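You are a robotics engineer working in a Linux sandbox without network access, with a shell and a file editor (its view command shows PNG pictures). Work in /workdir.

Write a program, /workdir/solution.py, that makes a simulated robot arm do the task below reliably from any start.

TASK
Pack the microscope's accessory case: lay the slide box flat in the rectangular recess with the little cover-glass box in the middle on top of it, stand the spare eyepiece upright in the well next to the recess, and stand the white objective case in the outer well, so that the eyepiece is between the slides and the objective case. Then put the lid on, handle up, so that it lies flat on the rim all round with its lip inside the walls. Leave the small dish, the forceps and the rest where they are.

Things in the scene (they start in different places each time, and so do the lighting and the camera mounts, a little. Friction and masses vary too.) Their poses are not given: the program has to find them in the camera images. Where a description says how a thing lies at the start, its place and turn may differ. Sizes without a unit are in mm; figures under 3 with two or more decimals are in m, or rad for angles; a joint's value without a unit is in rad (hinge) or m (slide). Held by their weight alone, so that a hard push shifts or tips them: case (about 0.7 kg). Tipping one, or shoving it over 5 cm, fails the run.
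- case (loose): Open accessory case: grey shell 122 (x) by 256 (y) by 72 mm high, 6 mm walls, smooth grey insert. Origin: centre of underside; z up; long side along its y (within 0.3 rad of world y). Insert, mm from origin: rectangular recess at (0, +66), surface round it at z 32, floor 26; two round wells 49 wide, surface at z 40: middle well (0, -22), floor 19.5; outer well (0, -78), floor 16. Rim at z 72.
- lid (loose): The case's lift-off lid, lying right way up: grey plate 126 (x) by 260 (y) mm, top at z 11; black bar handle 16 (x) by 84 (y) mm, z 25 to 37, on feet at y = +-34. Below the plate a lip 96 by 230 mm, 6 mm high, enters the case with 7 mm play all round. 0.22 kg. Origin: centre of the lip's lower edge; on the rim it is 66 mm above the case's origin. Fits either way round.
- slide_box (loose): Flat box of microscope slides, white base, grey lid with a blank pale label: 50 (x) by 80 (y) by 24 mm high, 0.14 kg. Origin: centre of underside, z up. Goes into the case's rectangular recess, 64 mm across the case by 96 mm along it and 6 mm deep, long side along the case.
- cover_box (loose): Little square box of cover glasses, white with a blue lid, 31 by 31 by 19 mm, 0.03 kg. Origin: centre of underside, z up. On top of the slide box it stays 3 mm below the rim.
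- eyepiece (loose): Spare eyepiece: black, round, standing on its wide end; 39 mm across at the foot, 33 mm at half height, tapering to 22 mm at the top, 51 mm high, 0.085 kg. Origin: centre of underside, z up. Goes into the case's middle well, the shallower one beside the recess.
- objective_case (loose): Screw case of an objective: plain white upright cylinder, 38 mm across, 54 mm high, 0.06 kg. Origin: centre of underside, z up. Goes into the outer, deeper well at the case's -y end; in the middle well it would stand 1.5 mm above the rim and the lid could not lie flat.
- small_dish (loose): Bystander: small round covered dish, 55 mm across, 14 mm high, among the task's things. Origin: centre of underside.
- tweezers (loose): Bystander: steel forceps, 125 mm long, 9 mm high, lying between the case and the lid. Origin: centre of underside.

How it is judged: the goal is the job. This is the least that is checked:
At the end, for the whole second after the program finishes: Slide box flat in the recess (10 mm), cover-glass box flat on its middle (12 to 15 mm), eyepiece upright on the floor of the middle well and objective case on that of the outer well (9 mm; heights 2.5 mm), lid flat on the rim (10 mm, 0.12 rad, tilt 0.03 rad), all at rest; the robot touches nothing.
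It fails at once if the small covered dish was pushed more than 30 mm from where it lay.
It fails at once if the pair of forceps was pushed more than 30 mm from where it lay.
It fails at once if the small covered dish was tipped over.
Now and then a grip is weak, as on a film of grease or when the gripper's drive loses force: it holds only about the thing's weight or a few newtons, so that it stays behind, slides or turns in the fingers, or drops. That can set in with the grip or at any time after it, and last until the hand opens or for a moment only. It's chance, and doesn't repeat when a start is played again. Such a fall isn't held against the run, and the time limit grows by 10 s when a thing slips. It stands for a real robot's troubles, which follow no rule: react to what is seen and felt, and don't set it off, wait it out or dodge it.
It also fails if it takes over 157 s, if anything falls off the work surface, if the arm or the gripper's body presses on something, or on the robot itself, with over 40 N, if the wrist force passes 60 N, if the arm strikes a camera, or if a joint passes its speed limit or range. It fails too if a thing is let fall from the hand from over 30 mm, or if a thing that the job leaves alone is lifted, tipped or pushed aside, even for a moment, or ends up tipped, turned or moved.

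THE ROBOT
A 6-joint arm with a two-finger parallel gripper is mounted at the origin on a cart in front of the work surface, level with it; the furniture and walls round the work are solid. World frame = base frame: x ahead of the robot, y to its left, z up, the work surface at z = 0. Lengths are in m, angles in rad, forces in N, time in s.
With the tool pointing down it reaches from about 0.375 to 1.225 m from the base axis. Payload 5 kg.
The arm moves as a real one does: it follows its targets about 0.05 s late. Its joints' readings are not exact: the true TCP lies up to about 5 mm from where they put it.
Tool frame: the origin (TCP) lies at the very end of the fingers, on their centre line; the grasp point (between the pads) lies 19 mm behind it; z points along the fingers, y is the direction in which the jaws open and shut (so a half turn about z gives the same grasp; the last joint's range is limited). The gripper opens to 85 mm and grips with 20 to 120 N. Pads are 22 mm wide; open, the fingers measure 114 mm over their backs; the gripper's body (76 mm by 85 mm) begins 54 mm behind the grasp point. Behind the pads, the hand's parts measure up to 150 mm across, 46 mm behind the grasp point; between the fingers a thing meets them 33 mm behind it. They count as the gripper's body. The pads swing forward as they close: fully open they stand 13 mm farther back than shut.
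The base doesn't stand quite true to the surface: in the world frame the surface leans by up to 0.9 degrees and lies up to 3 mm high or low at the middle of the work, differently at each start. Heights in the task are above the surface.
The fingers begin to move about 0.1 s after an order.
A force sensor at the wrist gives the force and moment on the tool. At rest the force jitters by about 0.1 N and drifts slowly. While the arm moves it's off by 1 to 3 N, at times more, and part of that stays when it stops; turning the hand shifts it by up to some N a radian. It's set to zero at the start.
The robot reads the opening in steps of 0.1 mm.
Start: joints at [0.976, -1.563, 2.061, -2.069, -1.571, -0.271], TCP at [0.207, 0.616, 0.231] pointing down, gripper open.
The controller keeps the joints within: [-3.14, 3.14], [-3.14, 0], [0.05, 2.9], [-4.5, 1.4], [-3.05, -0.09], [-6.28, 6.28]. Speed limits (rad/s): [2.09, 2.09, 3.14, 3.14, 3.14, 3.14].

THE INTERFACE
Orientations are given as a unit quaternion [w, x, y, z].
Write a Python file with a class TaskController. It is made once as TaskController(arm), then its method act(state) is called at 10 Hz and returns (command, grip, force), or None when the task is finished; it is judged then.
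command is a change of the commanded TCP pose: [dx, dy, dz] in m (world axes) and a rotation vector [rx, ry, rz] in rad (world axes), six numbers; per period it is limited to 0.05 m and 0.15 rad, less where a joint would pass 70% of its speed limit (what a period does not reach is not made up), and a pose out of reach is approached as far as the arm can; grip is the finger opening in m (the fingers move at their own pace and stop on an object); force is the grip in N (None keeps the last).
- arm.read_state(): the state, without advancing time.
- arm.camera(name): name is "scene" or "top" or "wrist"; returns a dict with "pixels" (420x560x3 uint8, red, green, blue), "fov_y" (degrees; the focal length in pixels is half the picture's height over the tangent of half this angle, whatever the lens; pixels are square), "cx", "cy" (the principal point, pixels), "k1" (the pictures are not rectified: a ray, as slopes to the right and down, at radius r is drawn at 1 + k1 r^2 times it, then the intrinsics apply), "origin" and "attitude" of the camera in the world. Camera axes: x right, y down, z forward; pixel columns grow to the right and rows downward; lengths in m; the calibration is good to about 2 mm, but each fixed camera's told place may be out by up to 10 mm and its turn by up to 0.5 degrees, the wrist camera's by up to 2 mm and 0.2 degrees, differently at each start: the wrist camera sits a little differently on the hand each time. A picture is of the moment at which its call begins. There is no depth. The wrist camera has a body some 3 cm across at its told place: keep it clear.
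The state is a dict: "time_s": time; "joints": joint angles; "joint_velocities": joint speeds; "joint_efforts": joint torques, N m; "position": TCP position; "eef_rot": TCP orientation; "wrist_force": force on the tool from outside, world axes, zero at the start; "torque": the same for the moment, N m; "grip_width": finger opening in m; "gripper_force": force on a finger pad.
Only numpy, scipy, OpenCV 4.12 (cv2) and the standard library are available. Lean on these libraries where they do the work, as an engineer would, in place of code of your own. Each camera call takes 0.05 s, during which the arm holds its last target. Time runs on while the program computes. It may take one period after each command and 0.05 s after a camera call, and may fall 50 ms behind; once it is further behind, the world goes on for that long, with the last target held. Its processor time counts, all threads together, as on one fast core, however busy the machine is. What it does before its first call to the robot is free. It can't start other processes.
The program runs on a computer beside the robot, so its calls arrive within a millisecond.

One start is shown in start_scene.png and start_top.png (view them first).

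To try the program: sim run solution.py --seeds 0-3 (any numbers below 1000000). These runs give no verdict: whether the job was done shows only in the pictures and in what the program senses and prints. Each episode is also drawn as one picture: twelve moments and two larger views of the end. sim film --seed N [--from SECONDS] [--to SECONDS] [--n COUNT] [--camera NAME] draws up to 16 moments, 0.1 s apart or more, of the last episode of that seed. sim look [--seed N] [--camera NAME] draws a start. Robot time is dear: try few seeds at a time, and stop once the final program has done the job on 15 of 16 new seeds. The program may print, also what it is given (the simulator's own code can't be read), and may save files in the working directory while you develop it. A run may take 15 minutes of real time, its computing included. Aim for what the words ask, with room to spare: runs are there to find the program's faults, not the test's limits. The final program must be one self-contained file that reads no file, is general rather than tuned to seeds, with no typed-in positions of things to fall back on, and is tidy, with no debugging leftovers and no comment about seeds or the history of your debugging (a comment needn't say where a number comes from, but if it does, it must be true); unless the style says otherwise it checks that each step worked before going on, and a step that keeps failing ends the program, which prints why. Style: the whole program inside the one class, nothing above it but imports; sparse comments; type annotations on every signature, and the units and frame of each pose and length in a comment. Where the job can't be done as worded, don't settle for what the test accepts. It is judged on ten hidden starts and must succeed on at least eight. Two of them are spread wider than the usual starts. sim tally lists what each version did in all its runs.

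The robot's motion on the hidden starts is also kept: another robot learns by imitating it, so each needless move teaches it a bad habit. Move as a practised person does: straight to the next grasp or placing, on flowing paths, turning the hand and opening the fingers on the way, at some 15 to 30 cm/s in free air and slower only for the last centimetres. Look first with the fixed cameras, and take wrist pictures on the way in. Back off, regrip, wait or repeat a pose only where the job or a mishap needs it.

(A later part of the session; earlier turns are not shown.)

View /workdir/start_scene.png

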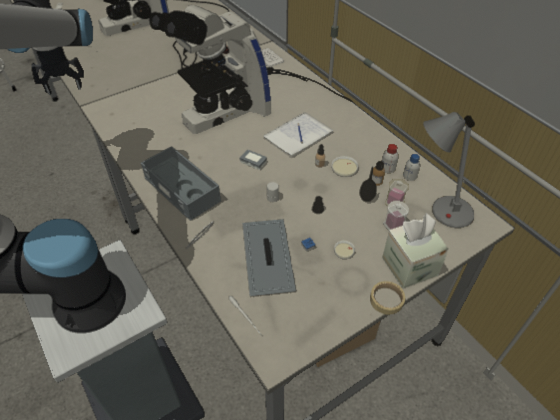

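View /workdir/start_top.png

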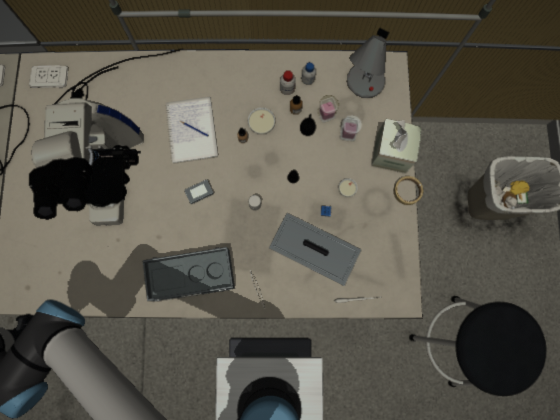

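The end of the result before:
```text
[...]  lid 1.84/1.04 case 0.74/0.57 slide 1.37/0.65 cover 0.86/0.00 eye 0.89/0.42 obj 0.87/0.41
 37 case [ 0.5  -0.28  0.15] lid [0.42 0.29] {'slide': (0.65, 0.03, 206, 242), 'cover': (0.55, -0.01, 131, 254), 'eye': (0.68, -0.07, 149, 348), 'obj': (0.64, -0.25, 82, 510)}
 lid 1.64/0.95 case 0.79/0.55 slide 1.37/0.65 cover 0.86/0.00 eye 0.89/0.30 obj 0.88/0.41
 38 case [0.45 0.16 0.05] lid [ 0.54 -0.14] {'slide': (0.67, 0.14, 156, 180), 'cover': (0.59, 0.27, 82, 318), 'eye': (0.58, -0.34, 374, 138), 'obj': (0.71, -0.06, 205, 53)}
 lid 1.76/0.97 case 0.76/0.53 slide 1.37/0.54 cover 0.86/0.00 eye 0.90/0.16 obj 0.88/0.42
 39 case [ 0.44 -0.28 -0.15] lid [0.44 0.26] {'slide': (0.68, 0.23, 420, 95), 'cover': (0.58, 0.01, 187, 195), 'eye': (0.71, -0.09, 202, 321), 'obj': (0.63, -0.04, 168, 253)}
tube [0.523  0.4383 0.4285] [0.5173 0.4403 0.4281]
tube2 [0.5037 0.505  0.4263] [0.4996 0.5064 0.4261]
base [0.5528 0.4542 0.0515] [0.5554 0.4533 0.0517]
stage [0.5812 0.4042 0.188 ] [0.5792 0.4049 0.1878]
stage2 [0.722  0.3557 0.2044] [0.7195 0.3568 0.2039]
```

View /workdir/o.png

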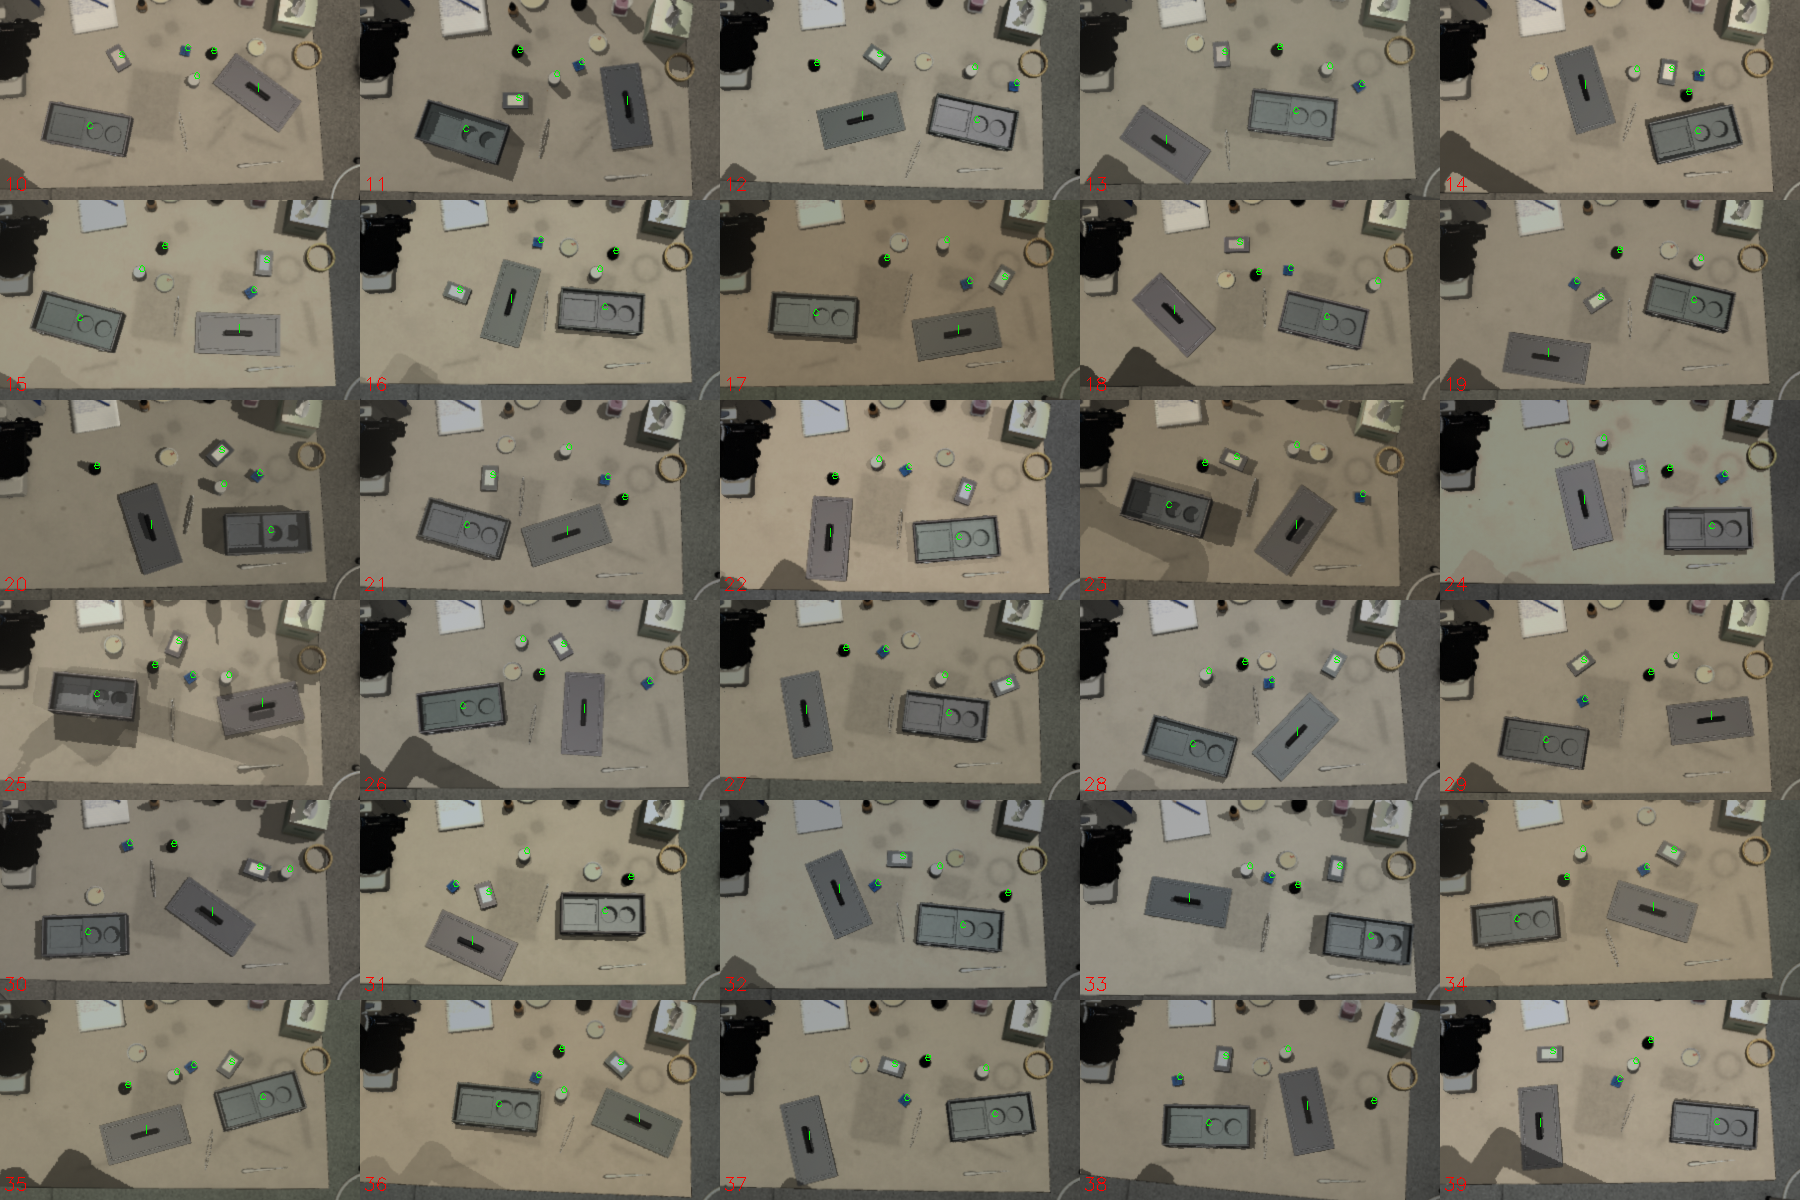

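```bash
cd /workdir; python3 - <<'E'
from u import *
# rectified close-ups to read off undocumented dimensions
d=pickle.load(open('data/e312895.pkl','rb'));P=d['pics'];o=d['o']
def crop(k,i,z,w,l,sc):
    c=[p for p in P if p[0]==k][i][1];p=o[k]
    U,V=np.meshgrid(np.arange(-w,w,1/sc)/1000,np.arange(l,-l,-1/sc)/1000)
    cs,sn=np.cos(p[3]),np.sin(p[3])
    uv=proj(c,np.dstack([p[0]+U*cs-V*sn,p[1]+U*sn+V*cs,U*0+z])).astype(np.float32)
    return (255*(cv2.remap(c['pixels'],uv[...,0],uv[...,1],cv2.INTER_CUBIC)[:,:,::-1]/255.)**.7).astype(np.uint8)
cv2.imwrite('o.png',np.hstack([crop('case',1,.036,85,150,3),crop('case',1,.072,85,150,3),crop('slide',2,.024,40,50,9)]))
E
```

View /workdir/o.png

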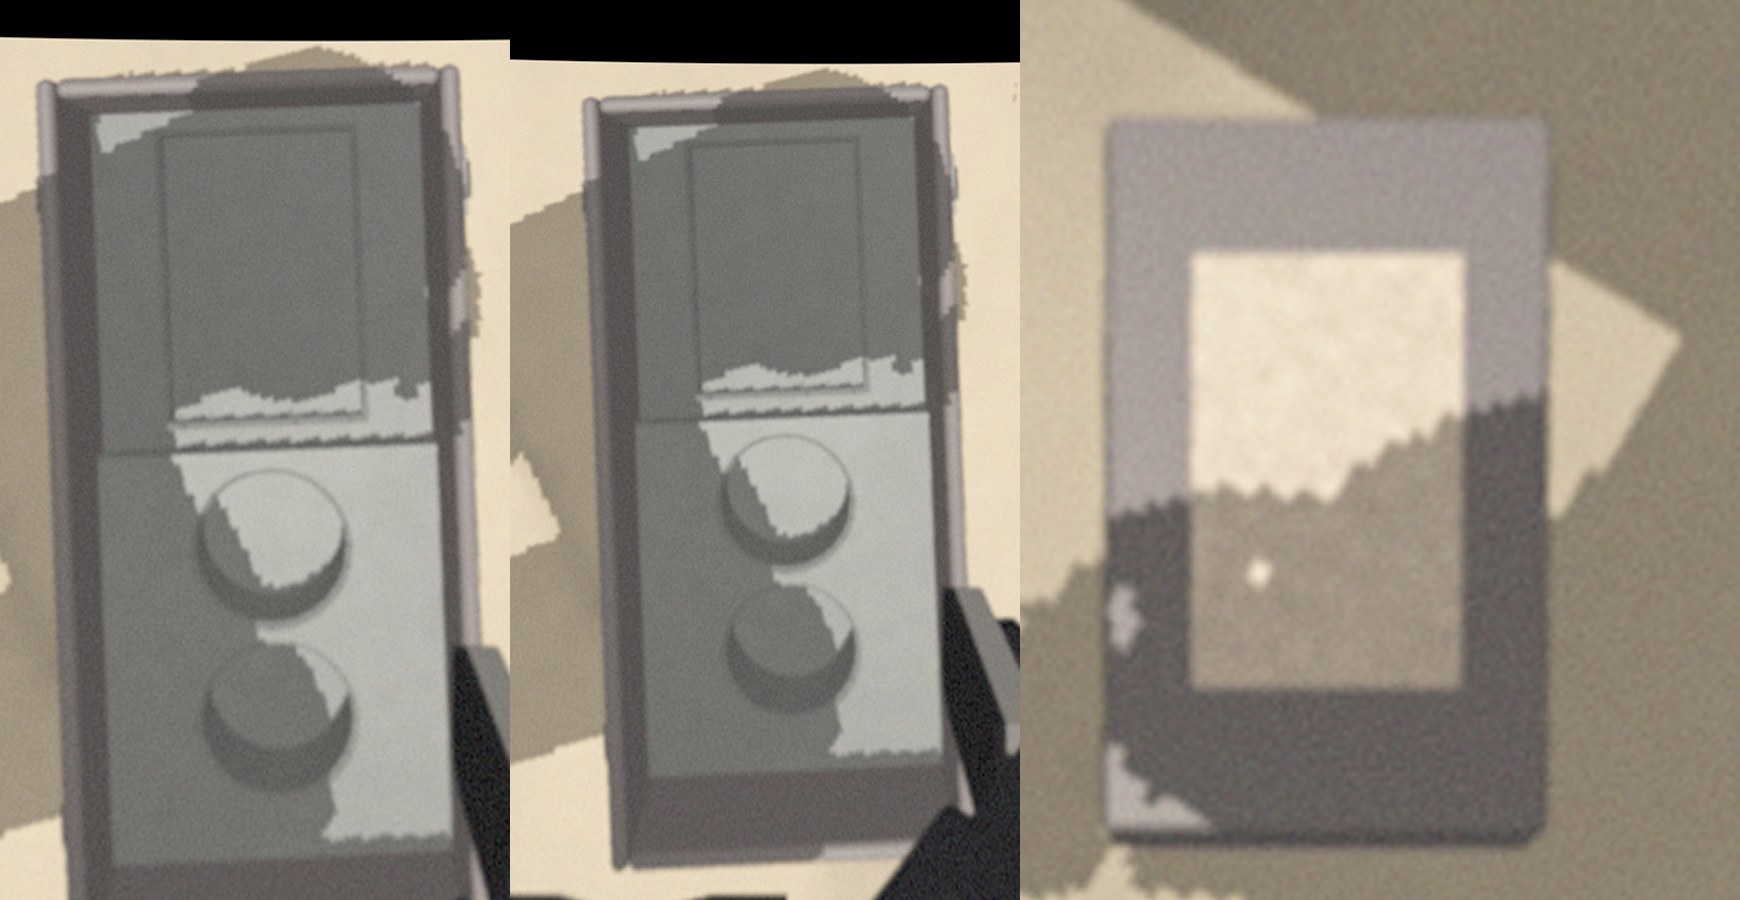

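```bash
cd /workdir; cat > vis.py <<'E'
from collections.abc import Callable, Generator, Sequence
from types import SimpleNamespace
from typing import Any

import cv2
import numpy as np
from scipy.spatial.transform import Rotation


class TaskController:
    # Prisms in mm in each thing's own frame: (size, z from, z to[, centre]); one size is a diameter.
    SOLIDS = {
        "case": [((122, 256), 0, 70)],
        "lid": [((126, 260), 6, 11)],
        "slide box": [((50, 80), 0, 24)],
        "cover box": [((31, 31), 0, 19)],
        "eyepiece": [((39,), 0, 15), ((33,), 15, 30), ((22,), 30, 51)],
        "objective case": [((38,), 0, 54)],
    }
    MARKS = {
        "case": [((110, 114), 32, 32, (0, 65)), ((110, 130), 40, 40, (0, -57)), ((64, 96), 32, 32, (0, 66)),
                 ((49,), 40, 40, (0, -22)), ((49,), 40, 40, (0, -78))],
        "lid": [((16, 84), 27, 35)],
        "slide box": [((50, 80), 24, 24), ((31, 50), 24, 24)],
        "cover box": [((31, 31), 19, 19)],
        "eyepiece": [],
        "objective case": [((38,), 54, 54)],
    }

    def __init__(self, arm: Any) -> None:
        cv2.setNumThreads(1)
        self.arm = arm
        self.solids = {n: [self.prism(*p) for p in parts] for n, parts in self.SOLIDS.items()}
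        self.marks = {n: [self.prism(*p) for p in parts] for n, parts in self.MARKS.items()}
        self.mount = np.zeros(3)

    @staticmethod
    def prism(size, low, high, centre=(0, 0)):
        if len(size) == 1:
            angle = np.linspace(0, 2 * np.pi, 24, endpoint=False)
            ring = np.c_[np.cos(angle), np.sin(angle)] * size[0] * 0.503
        else:
            ring = np.array([[1, 1], [-1, 1], [-1, -1], [1, -1]]) * size / 2
        return np.vstack([np.c_[ring + centre, np.full(len(ring), z)] for z in {low, high}]) / 1000

    @staticmethod
    def frame(position, rotation=(0, 0, 0)):
        pose = np.eye(4)
        pose[:3, :3] = Rotation.from_rotvec(rotation).as_matrix()
        pose[:3, 3] = position
        return pose

    @staticmethod
    def apply(pose, points):
        return points @ pose[:3, :3].T + pose[:3, 3]

    def finger_boxes(self, width):
        tip = np.sqrt(57.5 ** 2 - (width * 500 - 5.7) ** 2) - 57.2
        half = width * 500
        parts = [((22, 14), tip - 38, tip, half + 7), ((28, 30), tip - 58, tip - 36, half + 17),
                 ((39, 56), -105, tip - 52, 40)]
        return [self.prism(s, a, b, (0, side * y)) for s, a, b, y in parts for side in (-1, 1)] + [self.prism((76, 85), -110, -73)]

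    def view(self, shot, state=None):
        view = SimpleNamespace(pixels=shot["pixels"], k1=shot["k1"], centre=np.array([shot["cx"], shot["cy"]]),
                               origin=np.array(shot["origin"]), slopes=None,
                               axes=Rotation.from_quat(shot["attitude"], scalar_first=True).as_matrix(),
                               focal=len(shot["pixels"]) / 2 / np.tan(np.radians(shot["fov_y"]) / 2))
        view.blind = np.zeros(view.pixels.shape[:2], np.uint8)
        if state is not None:
            view.hand = self.frame(state["position"], Rotation.from_quat(state["eef_rot"], scalar_first=True).as_rotvec())
            view.origin = view.origin + view.hand[:3, :3] @ self.mount
            self.hide(view, view.blind, view.hand, self.finger_boxes(state["grip_width"]))
        image = cv2.GaussianBlur(view.pixels.astype(np.float32), (5, 5), 0.8)
        level = cv2.blur(image, (9, 9)) + 15
        mix = np.array([[1 / 3, 1 / 3, 1 / 3], [-1, 0, 1]], np.float32)
        view.slopes = cv2.merge([cv2.transform(cv2.Sobel(image, -1, dx, 1 - dx, scale=1 / 8) / level, mix) for dx in (1, 0)])
        return view

    @staticmethod
    def project(view, points):
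        local = (points - view.origin) @ view.axes
        slope = local[..., :2] / np.maximum(local[..., 2:], 0.01)
        spread = np.minimum(slope[..., :1] ** 2 + slope[..., 1:] ** 2, 2.0)
        return slope * (1 + view.k1 * spread) * view.focal + view.centre

    def hide(self, view, mask, pose, solids, margin=7):
        for solid in solids:
            hull = cv2.convexHull(self.project(view, self.apply(pose, solid)).round().astype(np.int32))
            cv2.fillConvexPoly(mask, hull, 1)
            cv2.polylines(mask, [hull], True, 1, margin)

    def outline(self, name, pose, view, blind):
        solids, marks = self.solids[name], self.marks[name]
        if (view.origin - pose[:3, 3]) @ pose[:3, 2] < 0.06:
            marks = []
        parts = [self.apply(pose, p) for p in solids + marks]
        flat = [self.project(view, p).astype(np.float32) for p in parts]
        hulls = [cv2.convexHull(f, returnPoints=False).ravel() for f in flat]
        found = []
        for i, (part, uv, hull) in enumerate(zip(parts, flat, hulls)):
            after = np.roll(hull, -1)
            step = uv[after] - uv[hull]
            length = np.linalg.norm(step, axis=1) + 1e-6
            count = np.ceil(length / np.clip(length.sum() / 60, 4, 12)).astype(int)
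            side = np.repeat(np.arange(len(hull)), count)
            share = (np.arange(len(side)) - (count.cumsum() - count)[side] + 0.5) / count[side]
            points = part[hull][side] + share[:, None] * (part[after] - part[hull])[side]
            normals = (step[:, ::-1] * (1, -1) / length[:, None])[side]
            at = self.project(view, points)
            col, row = np.clip(at.round().astype(int), 0, np.array(blind.shape[::-1]) - 1).T
            keep = (blind[row, col] == 0) & np.all((at > 5) & (at < np.array(blind.shape[::-1]) - 6), axis=1)
            if i < len(solids):
                for j in set(range(len(solids))) - {i}:
                    keep &= [cv2.pointPolygonTest(flat[j][hulls[j]], p, False) < 0 for p in at.tolist()]
            elif name == "case":
                rise = (pose[2, 3] + 0.071 - points[:, 2:]) / (view.origin[2] - points[:, 2:])
                crossing = self.apply(np.linalg.inv(pose), points + rise * (view.origin - points))
                keep &= np.all(abs(crossing[:, :2]) < (0.054, 0.121), axis=1)
            found.append(np.c_[points, normals][keep])
        found = np.vstack(found)
        return found[:, :3], found[:, 3:]

    @staticmethod
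    def strength(view, at, normals, along=(0,)):
        total = 0
        for shift in along:
            where = (at + shift * normals[:, None, ::-1] * (1, -1)).astype(np.float32)
            total = total + cv2.remap(view.slopes, where, None, cv2.INTER_LINEAR)
        normals = normals.astype(np.float32)
        across = abs(total[..., :2] * normals[:, None, :1] + total[..., 2:] * normals[:, None, 1:]) / len(along)
        return 0.45 * across[..., 0] / (across[..., 0] + 0.05) + 0.55 * across[..., 1] / (across[..., 1] + 0.03)

    def search(self, name, pose, view, blind, reach, turns=(0,)):
        step = 2.2 * np.linalg.norm(pose[:3, 3] - view.origin) / view.focal
        line = np.arange(-np.ceil(reach / step), np.ceil(reach / step) + 1) * step
        grid = np.stack(np.meshgrid(line, line, [0]), -1).reshape(-1, 3)
        best = (0.0, pose)
        for turn in turns:
            trial = pose.copy()
            trial[:3, :3] = Rotation.from_rotvec([0, 0, turn]).as_matrix() @ pose[:3, :3]
            points, normals = self.outline(name, trial, view, blind)
            if len(points) < 10:
                continue
            skip = len(points) // 70 + 1
            points, normals = points[::skip], normals[::skip]
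            score = self.strength(view, self.project(view, points[:, None] + grid), normals).mean(0)
            trial[:3, 3] += grid[score.argmax()]
            if score.max() > best[0]:
                best = (score.max(), trial)
        return best[1]

    def fit(self, name, pose, views, slack, axes=np.eye(3), spans=(6, 4, 2.5, 2), prior=None):
        slack = np.maximum(slack, 1e-5)
        total = np.zeros(6)
        if prior is not None:
            total[:3] = (pose[:3, 3] - prior[:3, 3]) @ axes
        pose = pose.copy()
        for span in spans:
            rows, misses, weights, hits = [], [], [], []
            offsets = np.arange(-span - 1, span + 1.1, 0.5)
            for view, blind in views:
                points, normals = self.outline(name, pose, view, blind)
                if len(points) < 8:
                    hits = np.zeros(0)
                    continue
                at = self.project(view, points)
                profile = self.strength(view, at[:, None] + normals[:, None] * offsets[:, None], normals, (-2, 0, 2))
                peaks = (profile[:, 1:-1] >= profile[:, :-2]) & (profile[:, 1:-1] > profile[:, 2:])
                merit = profile[:, 1:-1] * peaks * np.exp(-0.5 * (offsets[1:-1] / span) ** 2)
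                pick = merit.argmax(1) + 1
                before, peak, after = (profile[np.arange(len(pick)), pick + k] for k in (-1, 0, 1))
                miss = offsets[pick] + np.clip(0.25 * (after - before) / (2 * peak - before - after + 1e-6), -0.25, 0.25)
                weight = np.clip((peak - 0.15) / 0.3, 0, 1) * (merit.max(1) > 0)
                pull = np.sum((self.project(view, points[:, None] + 1e-4 * np.eye(3)) - at[:, None]) * normals[:, None], -1) / 1e-4
                rows.append(np.c_[pull @ axes, np.cross(points - pose[:3, 3], pull) @ axes])
                misses.append(miss)
                weights.append(weight)
                hits = weight * (abs(miss) < 1.3)
            if not rows:
                return pose, 0.0, 0
            rows, misses, weights = np.vstack(rows), np.concatenate(misses), np.concatenate(weights)
            change = np.zeros(6)
            for _ in range(4):
                trust = 0.3 * weights / (1 + ((misses - rows @ change) / (0.35 * span)) ** 2)
                change = np.linalg.solve(rows.T * trust @ rows + np.diag(slack ** -2), rows.T * trust @ misses - total / slack ** 2)
            total += change
            pose[:3, 3] += axes @ change[:3]
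            pose[:3, :3] = Rotation.from_rotvec(axes @ change[3:]).as_matrix() @ pose[:3, :3]
        return pose, float(hits.sum() / max(len(hits), 8)), len(hits)
E
cat > t1.py <<'E'
from u import *
import vis,time,sys
T=vis.TaskController(None)
N=dict(case='case',lid='lid',slide='slide box',cover='cover box',eye='eyepiece',obj='objective case')
def draw(T,n,pose,v,blind=None,w=110):
    im=v.pixels[:,:,::-1].copy();im[v.blind>0]//=2;im[v.blind>0,2]+=60
    s=3;im=cv2.resize(im,None,fx=s,fy=s,interpolation=cv2.INTER_CUBIC)
    p,_=T.outline(n,pose,v,v.blind if blind is None else blind)
    for u in T.project(v,p): cv2.circle(im,((u+.5)*s-.5).round().astype(int),2 if w<100 else 3,(0,255,0),-1)
    c=T.project(v,T.apply(pose,np.array([0,0,.02]))).astype(int);x=np.clip(c[0],w,560-w);y=np.clip(c[1],w,420-w)
    return cv2.resize(im[(y-w)*s:(y+w)*s,(x-w)*s:(x+w)*s],(330,330),interpolation=cv2.INTER_AREA)
def show(p): return '%7.1f %7.1f %5.1f %6.3f'%(*p[:3,3]*1000,np.arctan2(p[1,0],p[0,0]))
if __name__=='__main__':
  rows=[]
  for f in ['311532','312895','291231']:
    d=pickle.load(open(f'data/e{f}.pkl','rb'));top=T.view(d['top']);row=[];print(f)
    for k,n in N.items():
        o=d['o'][k];p=T.frame(o[:3],(0,0,o[3]))
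        p=T.search(n,p,top,top.blind,.008,np.arange(0,1.5,.2) if k=='cover' else (-.05,0,.05))
        p,q,_=T.fit(n,p,[(top,top.blind)],np.array([.01,.01,0,0,0,.1]),spans=(2,1.5,1.5))
        print(k,'top',show(p),'%.2f'%q)
        t=time.process_time();V=[T.view(c,s) for kk,c,s in d['pics'] if kk==k];t0=time.process_time()
        p=T.search(n,p,V[0],V[0].blind,.03);t1=time.process_time()
        sl=np.array([.02,.02,.01,0,0,.2])
        for v in V:
            p1,q,m=T.fit(n,p,[(v,v.blind)],sl);print('     one',show(p1),'%.2f'%q,m)
            if v is V[0]:p=p1
        t2=time.process_time()
        p,q,m=T.fit(n,p,[(v,v.blind) for v in V],sl);print('     all',show(p),'%.2f'%q,m,'t %.3f %.3f %.3f'%((t0-t)/3,t1-t0,time.process_time()-t2))
        row.append(draw(T,n,p,V[2],w=200 if k in('case','lid') else 80 if k=='slide' else 60))
    rows.append(np.hstack(row))
  cv2.imwrite('o.png',np.vstack(rows))
E
OPENBLAS_NUM_THREADS=1 python3 t1.py
```

View /workdir/o.png

```text
311532
case top   418.0   282.2   0.0 -0.298 0.62
     one   415.2   278.8   0.9 -0.292 0.52 280
     one   415.2   279.0   1.5 -0.294 0.53 290
     one   415.5   279.5   2.8 -0.291 0.49 237
     all   415.2   279.0   1.8 -0.294 0.47 237 t 0.012 0.010 0.027
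lid top   454.5  -283.7  -0.0  2.785 0.95
     one   452.9  -289.3  -1.1  2.792 0.92 80
     one   452.7  -289.4  -1.4  2.792 0.92 121
     one   453.1  -289.0  -1.7  2.793 0.96 94
     all   452.9  -289.2  -1.6  2.792 0.93 95 t 0.010 0.005 0.010
slide top   558.6   129.6   0.0  2.259 1.00
     one   553.4   125.7   0.6  2.244 0.89 105
     one   554.5   126.1   0.1  2.252 0.93 179
     one   554.5   126.2   1.2  2.250 0.89 152
     all   554.4   126.2   0.9  2.252 0.89 152 t 0.007 0.007 0.013
cover top   592.3  -118.1   0.0  1.366 1.00
     one   592.0  -119.9   1.9  1.225 0.70 86
     one   588.2  -121.4  -7.4  1.237 0.84 82
     one   590.7  -120.8  -0.7  1.236 0.75 111
     all   590.5  -120.9  -1.3  1.231 0.71 108 t 0.008 0.006 0.010
eye top   630.1    44.2   0.0  0.050 0.46
     one   618.2    39.0 -13.1  0.070 0.82 51
     one   615.7    41.4 -16.7  0.069 0.87 52
     one   617.1    41.8  -7.9  0.062 0.80 69
     all   617.9    41.5  -6.8  0.090 0.77 70 t 0.006 0.008 0.019
obj top   657.3   266.5  -0.0 -0.001 0.91
     one   653.4   264.5  -6.4  0.020 0.94 102
     one   651.3   265.5  -3.6 -0.019 0.89 108
     one   651.5   265.7  -1.0 -0.016 0.63 104
     all   652.8   265.8   0.5 -0.041 0.55 104 t 0.006 0.007 0.010
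312895
case top   443.3   266.0   0.0 -0.215 0.58
     one   446.4   258.2   2.2 -0.211 0.60 270
     one   446.4   258.3   2.3 -0.212 0.60 291
     one   446.3   258.4   2.5 -0.212 0.54 237
     all   446.4   258.3   2.4 -0.211 0.52 237 t 0.008 0.009 0.026
lid top   547.8  -264.4  -0.0  2.458 0.94
     one   550.9  -274.7  -3.6  2.462 0.84 79
     one   550.4  -275.2  -3.8  2.461 0.92 119
     one   550.5  -275.0  -4.3  2.462 0.86 94
     all   550.5  -275.0  -4.2  2.461 0.85 94 t 0.007 0.005 0.010
slide top   670.5   172.5   0.0  2.086 1.00
     one   673.7   165.9  -2.8  2.094 0.87 179
     one   672.7   166.1  -4.2  2.092 0.94 177
     one   672.6   166.4  -3.7  2.094 0.88 164
     all   673.5   166.5  -1.8  2.093 0.87 164 t 0.006 0.008 0.014
cover top   687.2   -40.9  -0.0  1.226 1.00
     one   689.3   -51.0 -13.0  1.340 0.79 83
     one   690.8   -48.8  -8.5  1.343 0.83 82
     one   691.7   -48.4  -5.3  1.346 0.74 108
     all   692.1   -48.3  -4.6  1.344 0.74 109 t 0.006 0.006 0.009
eye top   680.9  -123.5   0.0 -0.050 0.62
     one   678.2  -135.2 -18.3 -0.049 0.84 53
     one   674.9  -134.4 -25.7 -0.043 0.84 51
     one   676.7  -133.8 -13.5 -0.040 0.77 66
     all   676.9  -133.7 -13.7 -0.031 0.74 65 t 0.007 0.008 0.020
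obj top   585.3   -64.6  -0.0 -0.050 0.99
     one   585.1   -71.5 -11.2 -0.007 0.92 98
     one   586.3   -71.7 -14.0 -0.046 0.90 106
     one   587.9   -71.1  -7.4  0.031 0.84 143
     all   587.6   -71.0  -7.8  0.035 0.83 143 t 0.006 0.005 0.010
291231
case top   518.9   147.9   0.0  0.170 0.63
     one   522.3   153.7  -0.4  0.173 0.63 220
     one   522.0   154.9  -1.5  0.168 0.63 289
     one   522.1   153.8  -1.7  0.169 0.63 237
     all   522.1   154.0  -1.4  0.171 0.63 236 t 0.007 0.008 0.027
lid top   430.5  -201.4   0.0  0.491 0.99
     one   432.9  -200.9  -0.8  0.488 0.64 118
     one   433.1  -201.4  -1.6  0.492 0.87 121
     one   433.2  -200.3  -2.2  0.490 0.81 93
     all   433.2  -201.0  -1.6  0.490 0.75 93 t 0.006 0.007 0.012
slide top   657.3  -220.9   0.0  2.545 1.00
     one   659.7  -219.4  -4.0  2.548 0.99 183
     one   659.8  -219.3  -2.5  2.546 0.93 178
     one   659.3  -219.1  -3.6  2.543 0.92 173
     all   659.4  -219.3  -3.5  2.548 0.91 171 t 0.006 0.008 0.015
cover top   659.0   258.7  -0.0  1.207 1.00
     one   664.5   260.7 -12.5  1.269 1.00 82
     one   661.1   262.6 -13.3  1.279 0.79 80
     one   666.7   261.5  -8.9  1.279 0.60 106
     all   664.5   262.0  -8.6  1.264 0.55 106 t 0.006 0.005 0.009
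eye top   683.8    39.1   0.0  0.050 0.42
     one   681.0    39.9 -22.6  0.055 0.86 51
     one   677.2    44.1 -25.4  0.061 0.92 50
     one   677.9    40.7 -31.6  0.047 0.47 64
     all   680.8    39.9 -24.4  0.071 0.38 63 t 0.006 0.008 0.020
obj top   660.5   -53.2  -0.0 -0.049 0.81
     one   662.9   -50.2 -12.2 -0.054 0.96 108
     one   663.7   -48.2 -11.6 -0.019 0.93 106
     one   664.5   -47.7  -6.3  0.006 0.91 142
     all   665.2   -47.9  -5.4 -0.130 0.86 143 t 0.007 0.007 0.010
```

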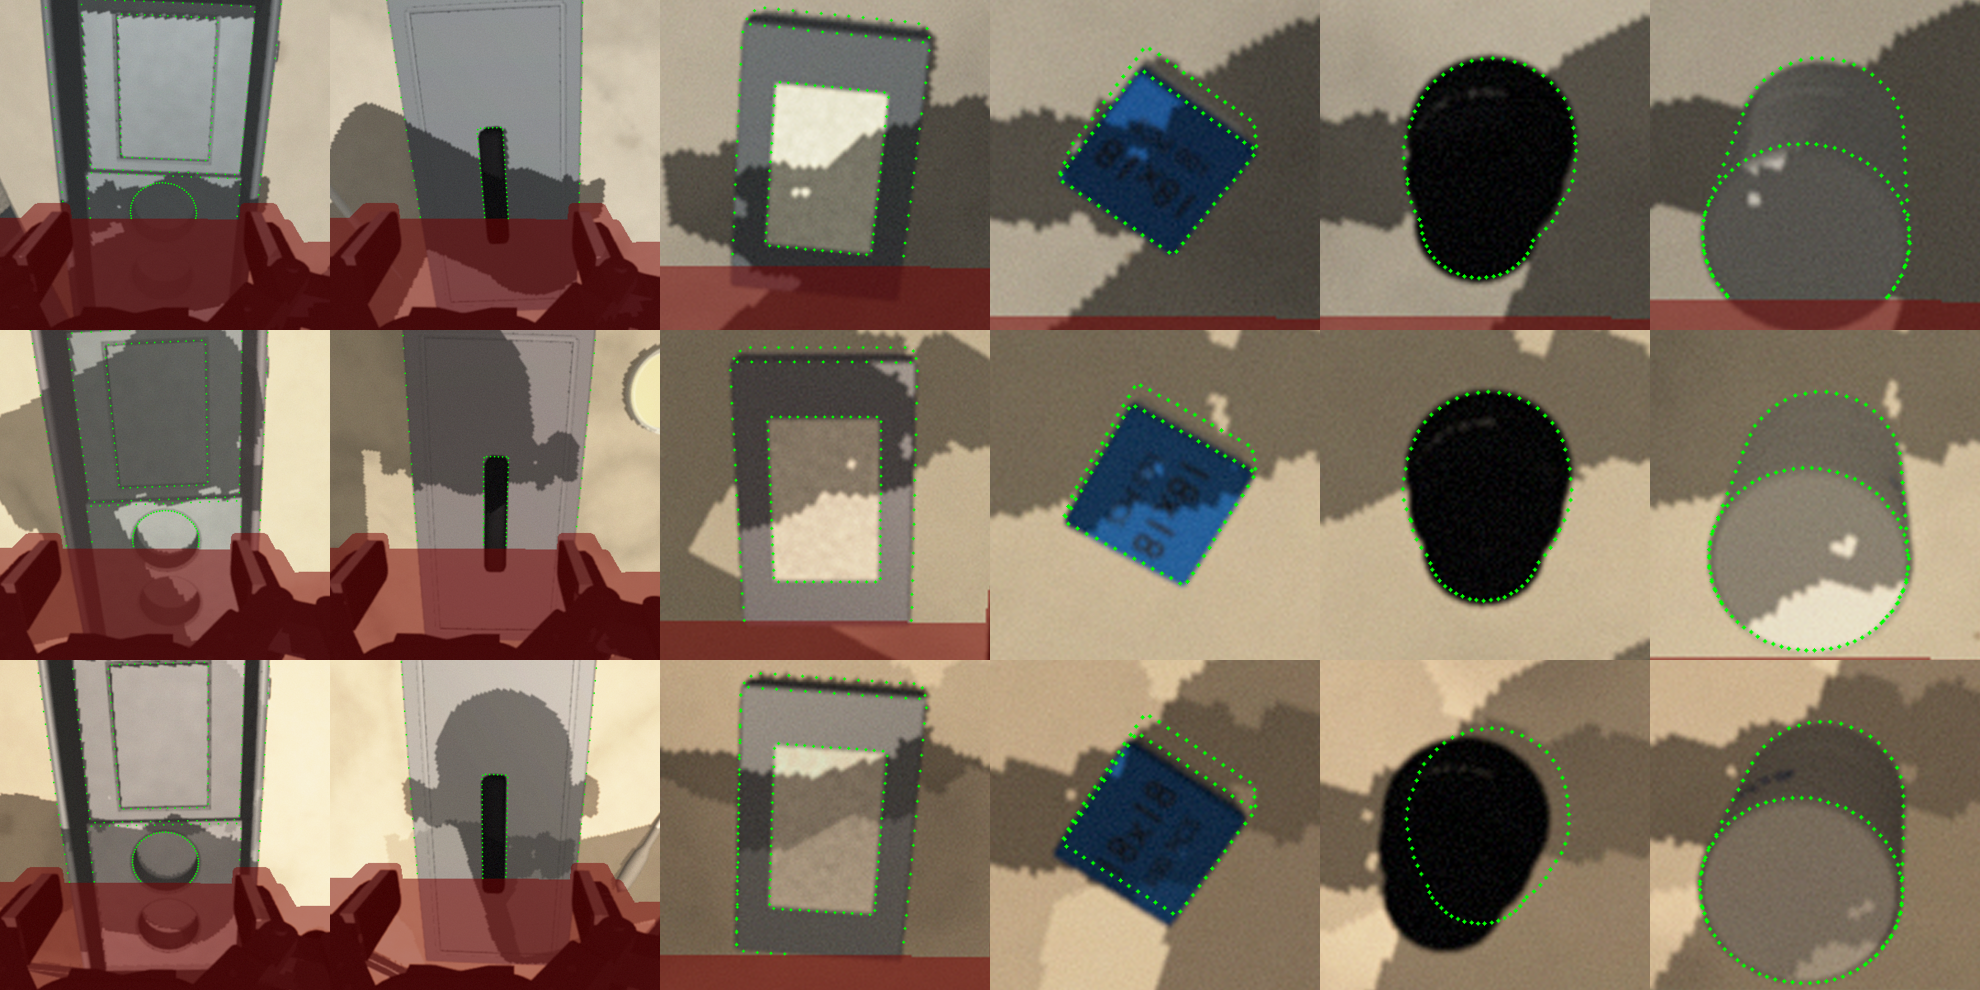

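```bash
cd /workdir; python3 - <<'E'
s=open('vis.py').read()
s=s.replace("(9, 9)) + 15","(15, 15)) + 15")
s=s.replace("""((39, 56), -105, tip - 52, 40)]""","""((36, 24), -105, tip - 55, half / 2 + 32)]""").replace("self.prism((76, 85), -110, -73)","self.prism((30, 85), -110, -73)")
s=s.replace("((28, 30), tip - 58, tip - 36, half + 17)","((26, 26), tip - 58, tip - 40, half + 19)")
open('vis.py','w').write(s)
E
cat > t2.py <<'E'
from t1 import *
from scipy.optimize import minimize
# silhouettes from oblique views -> profile
D=[pickle.load(open(f'data/e{f}.pkl','rb')) for f in ['311532','312895','291231']]
sets={k:[] for k in N};ims=[]
for d in D:
    V=[(kk,T.view(c,s)) for kk,c,s in d['pics']];P={}
    for k,n in N.items():
        o=d['o'][k];p=T.frame(o[:3],(0,0,o[3]));own=[v for kk,v in V if kk==k]
        p=T.search(n,p,own[1],own[1].blind,.03,np.arange(0,1.5,.1) if k=='cover' else (-.05,0,.05))
        big=k in('case','lid','slide')
        if not big:
            A=np.array([[*P[j][:2,3],1] for j in('case','lid','slide')]);z=np.linalg.solve(A,[P[j][2,3] for j in('case','lid','slide')])@[*p[:2,3],1];p[2,3]=z
        P[k]=T.fit(n,p,[(v,v.blind) for v in own],np.array([.02,.02,.01 if big else 0,0,0,.2]))[0]
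        sets[k].append((P[k],[v for _,v in V if len(T.outline(n,P[k],v,v.blind)[0])>40]))
pickle.dump(sets,open('sets.pkl','wb'))
rows=[]
for k in ('eye','cover','obj','slide'):
    L=[(p,v) for p,vs in sets[k] for v in vs];L.sort(key=lambda a:(a[1].origin[2])/np.linalg.norm(a[1].origin[:2]-a[0][:2,3]))
    rows.append(np.hstack([draw(T,N[k],p,v,w=70 if k=='slide' else 50) for p,v in L[:6]]))
cv2.imwrite('o.png',np.vstack(rows))
cv2.imwrite('w.png',np.hstack([draw(T,'lid',sets['lid'][1][0],T.view(c,s),w=200) for kk,c,s in D[1]['pics'][-4:]]))
E
OPENBLAS_NUM_THREADS=1 python3 t2.py
```

View /workdir/o.png

View /workdir/w.png

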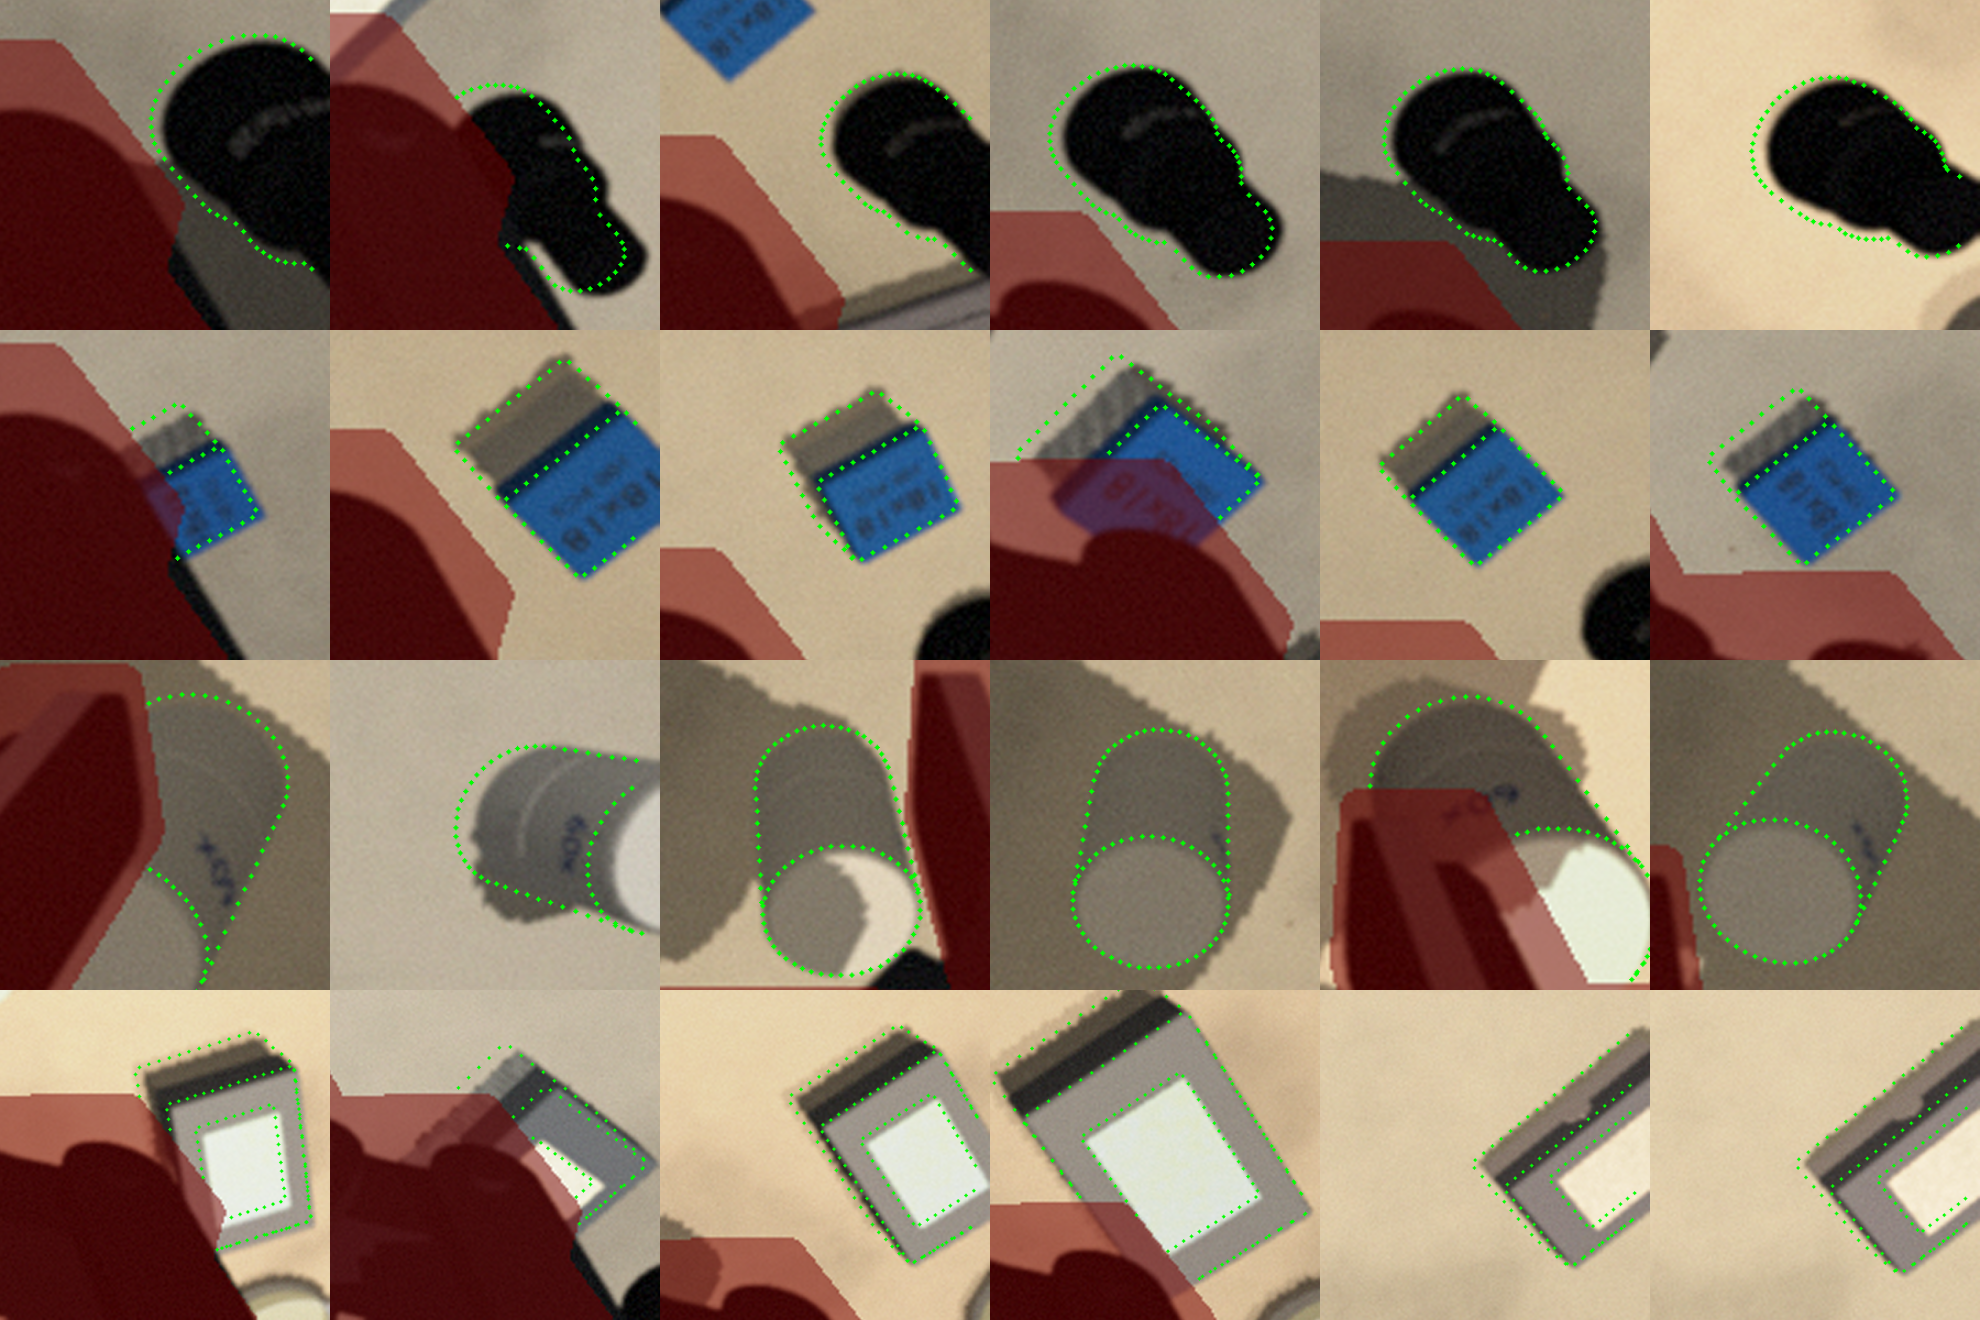

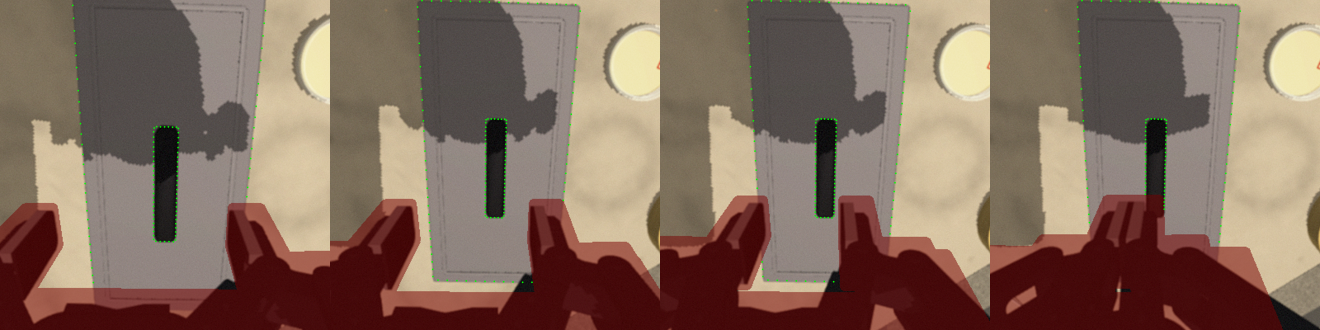

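```bash
cd /workdir; cat > t3.py <<'E'
from t1 import *
def mount(c,s,dbg=None):
    T.mount=np.zeros(3);v=T.view(c,s);w=s['grip_width']*500;tip=np.sqrt(57.5**2-(w-5.7)**2)-57.2
    T.solids['pads']=[T.prism((22,7),tip-37.5,tip,(0,k*(w+3.5))) for k in(-1,1)];T.marks['pads']=[]
    b=v.blind*0
    p,q,m=T.fit('pads',v.hand,[(v,b)],np.array([2,2,2,0,0,0])*1e-3,v.hand[:3,:3],spans=(7,5,3,2,2))
    if dbg is not None: v.blind=b;dbg.append(draw(T,'pads',p,v,w=170))
    return (v.hand[:3,3]-p[:3,3])@v.hand[:3,:3],q,m
if __name__=='__main__':
  M=[];ims=[]
  for i in range(40):
    d=load(i);m,q,n=mount(d['wrist'],d['state'],ims);M.append([*m*1000,q,n])
  M=np.array(M);print(M[:20].round(2));print(M.mean(0),M.std(0),M.min(0),M.max(0))
  cv2.imwrite('o.png',cv2.resize(np.hstack(ims[:3]),None,fx=1.8,fy=1.8))
  for f in ['311532','312895','291231']:
    d=pickle.load(open(f'data/e{f}.pkl','rb'))
    print(f,*[(mount(c,s)[0]*1000).round(1) for k,c,s in d['pics'][6:12]+d['pics'][-3:-1]])
E
OPENBLAS_NUM_THREADS=1 python3 t3.py
```

View /workdir/o.png

```text
[[  0.46  -0.86   0.71   0.59 126.  ]
 [ -0.09   1.05   0.1    0.58 126.  ]
 [  0.87  -0.48  -0.16   0.63 126.  ]
 [ -0.72  -0.35   0.97   0.55 126.  ]
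 [ -0.16  -0.18  -0.27   0.69 126.  ]
 [ -1.22  -0.59   1.15   0.73 126.  ]
 [ -0.1   -0.83   0.69   0.61 126.  ]
 [ -0.57   0.37   0.78   0.64 126.  ]
 [  0.41   0.56   0.92   0.62 126.  ]
 [ -0.1   -1.04   0.43   0.58 126.  ]
 [  0.43   0.98  -0.54   0.58 126.  ]
 [  1.32  -0.79   0.35   0.54 127.  ]
 [ -1.12  -0.16   1.49   0.51 126.  ]
 [ -0.58  -1.13   0.75   0.58 126.  ]
 [  0.05  -0.73   0.78   0.54 126.  ]
 [ -0.44   1.67   0.74   0.61 126.  ]
 [  0.88   0.13   0.28   0.59 126.  ]
 [ -1.58   0.     1.48   0.52 126.  ]
 [  0.08  -0.48   1.25   0.53 126.  ]
 [  0.13   0.73   0.34   0.56 126.  ]]
[ -0.1161  -0.1649   0.622    0.5903 126.025 ] [0.7619 0.7234 0.5725 0.0581 0.1561] [ -1.8147  -1.4634  -0.8735   0.5052 126.    ] [  1.32     1.6745   1.9524   0.7317 127.    ]
311532 [ 0.6 -1.   0.3] [ 0.4 -0.7 -0.4] [ 0.6 -0.8  0.7] [ 0.2 -0.9  0.8] [ 0.4 -0.9  0.9] [ 0.4 -0.9  0.3] [ 0.5 -0.8  0.4] [ 0.8 -0.8 -0.7]
312895 [ 0.5  0.9 -0. ] [ 0.3  1.  -0.5] [ 0.9  0.9 -0.3] [ 0.6  0.9 -0.4] [ 0.3  0.8 -0.2] [1.  0.9 0.4] [1.2 1.  0.1] [1.3 1.  0.5]
291231 [-0.   0.3  0.4] [0.2 0.5 0.4] [0.2 0.5 0.7] [-0.1  0.4  0.7] [0.1 0.4 0.7] [0.2 0.6 0.7] [0.1 0.4 0.5] [0.4 0.4 1.4]
```

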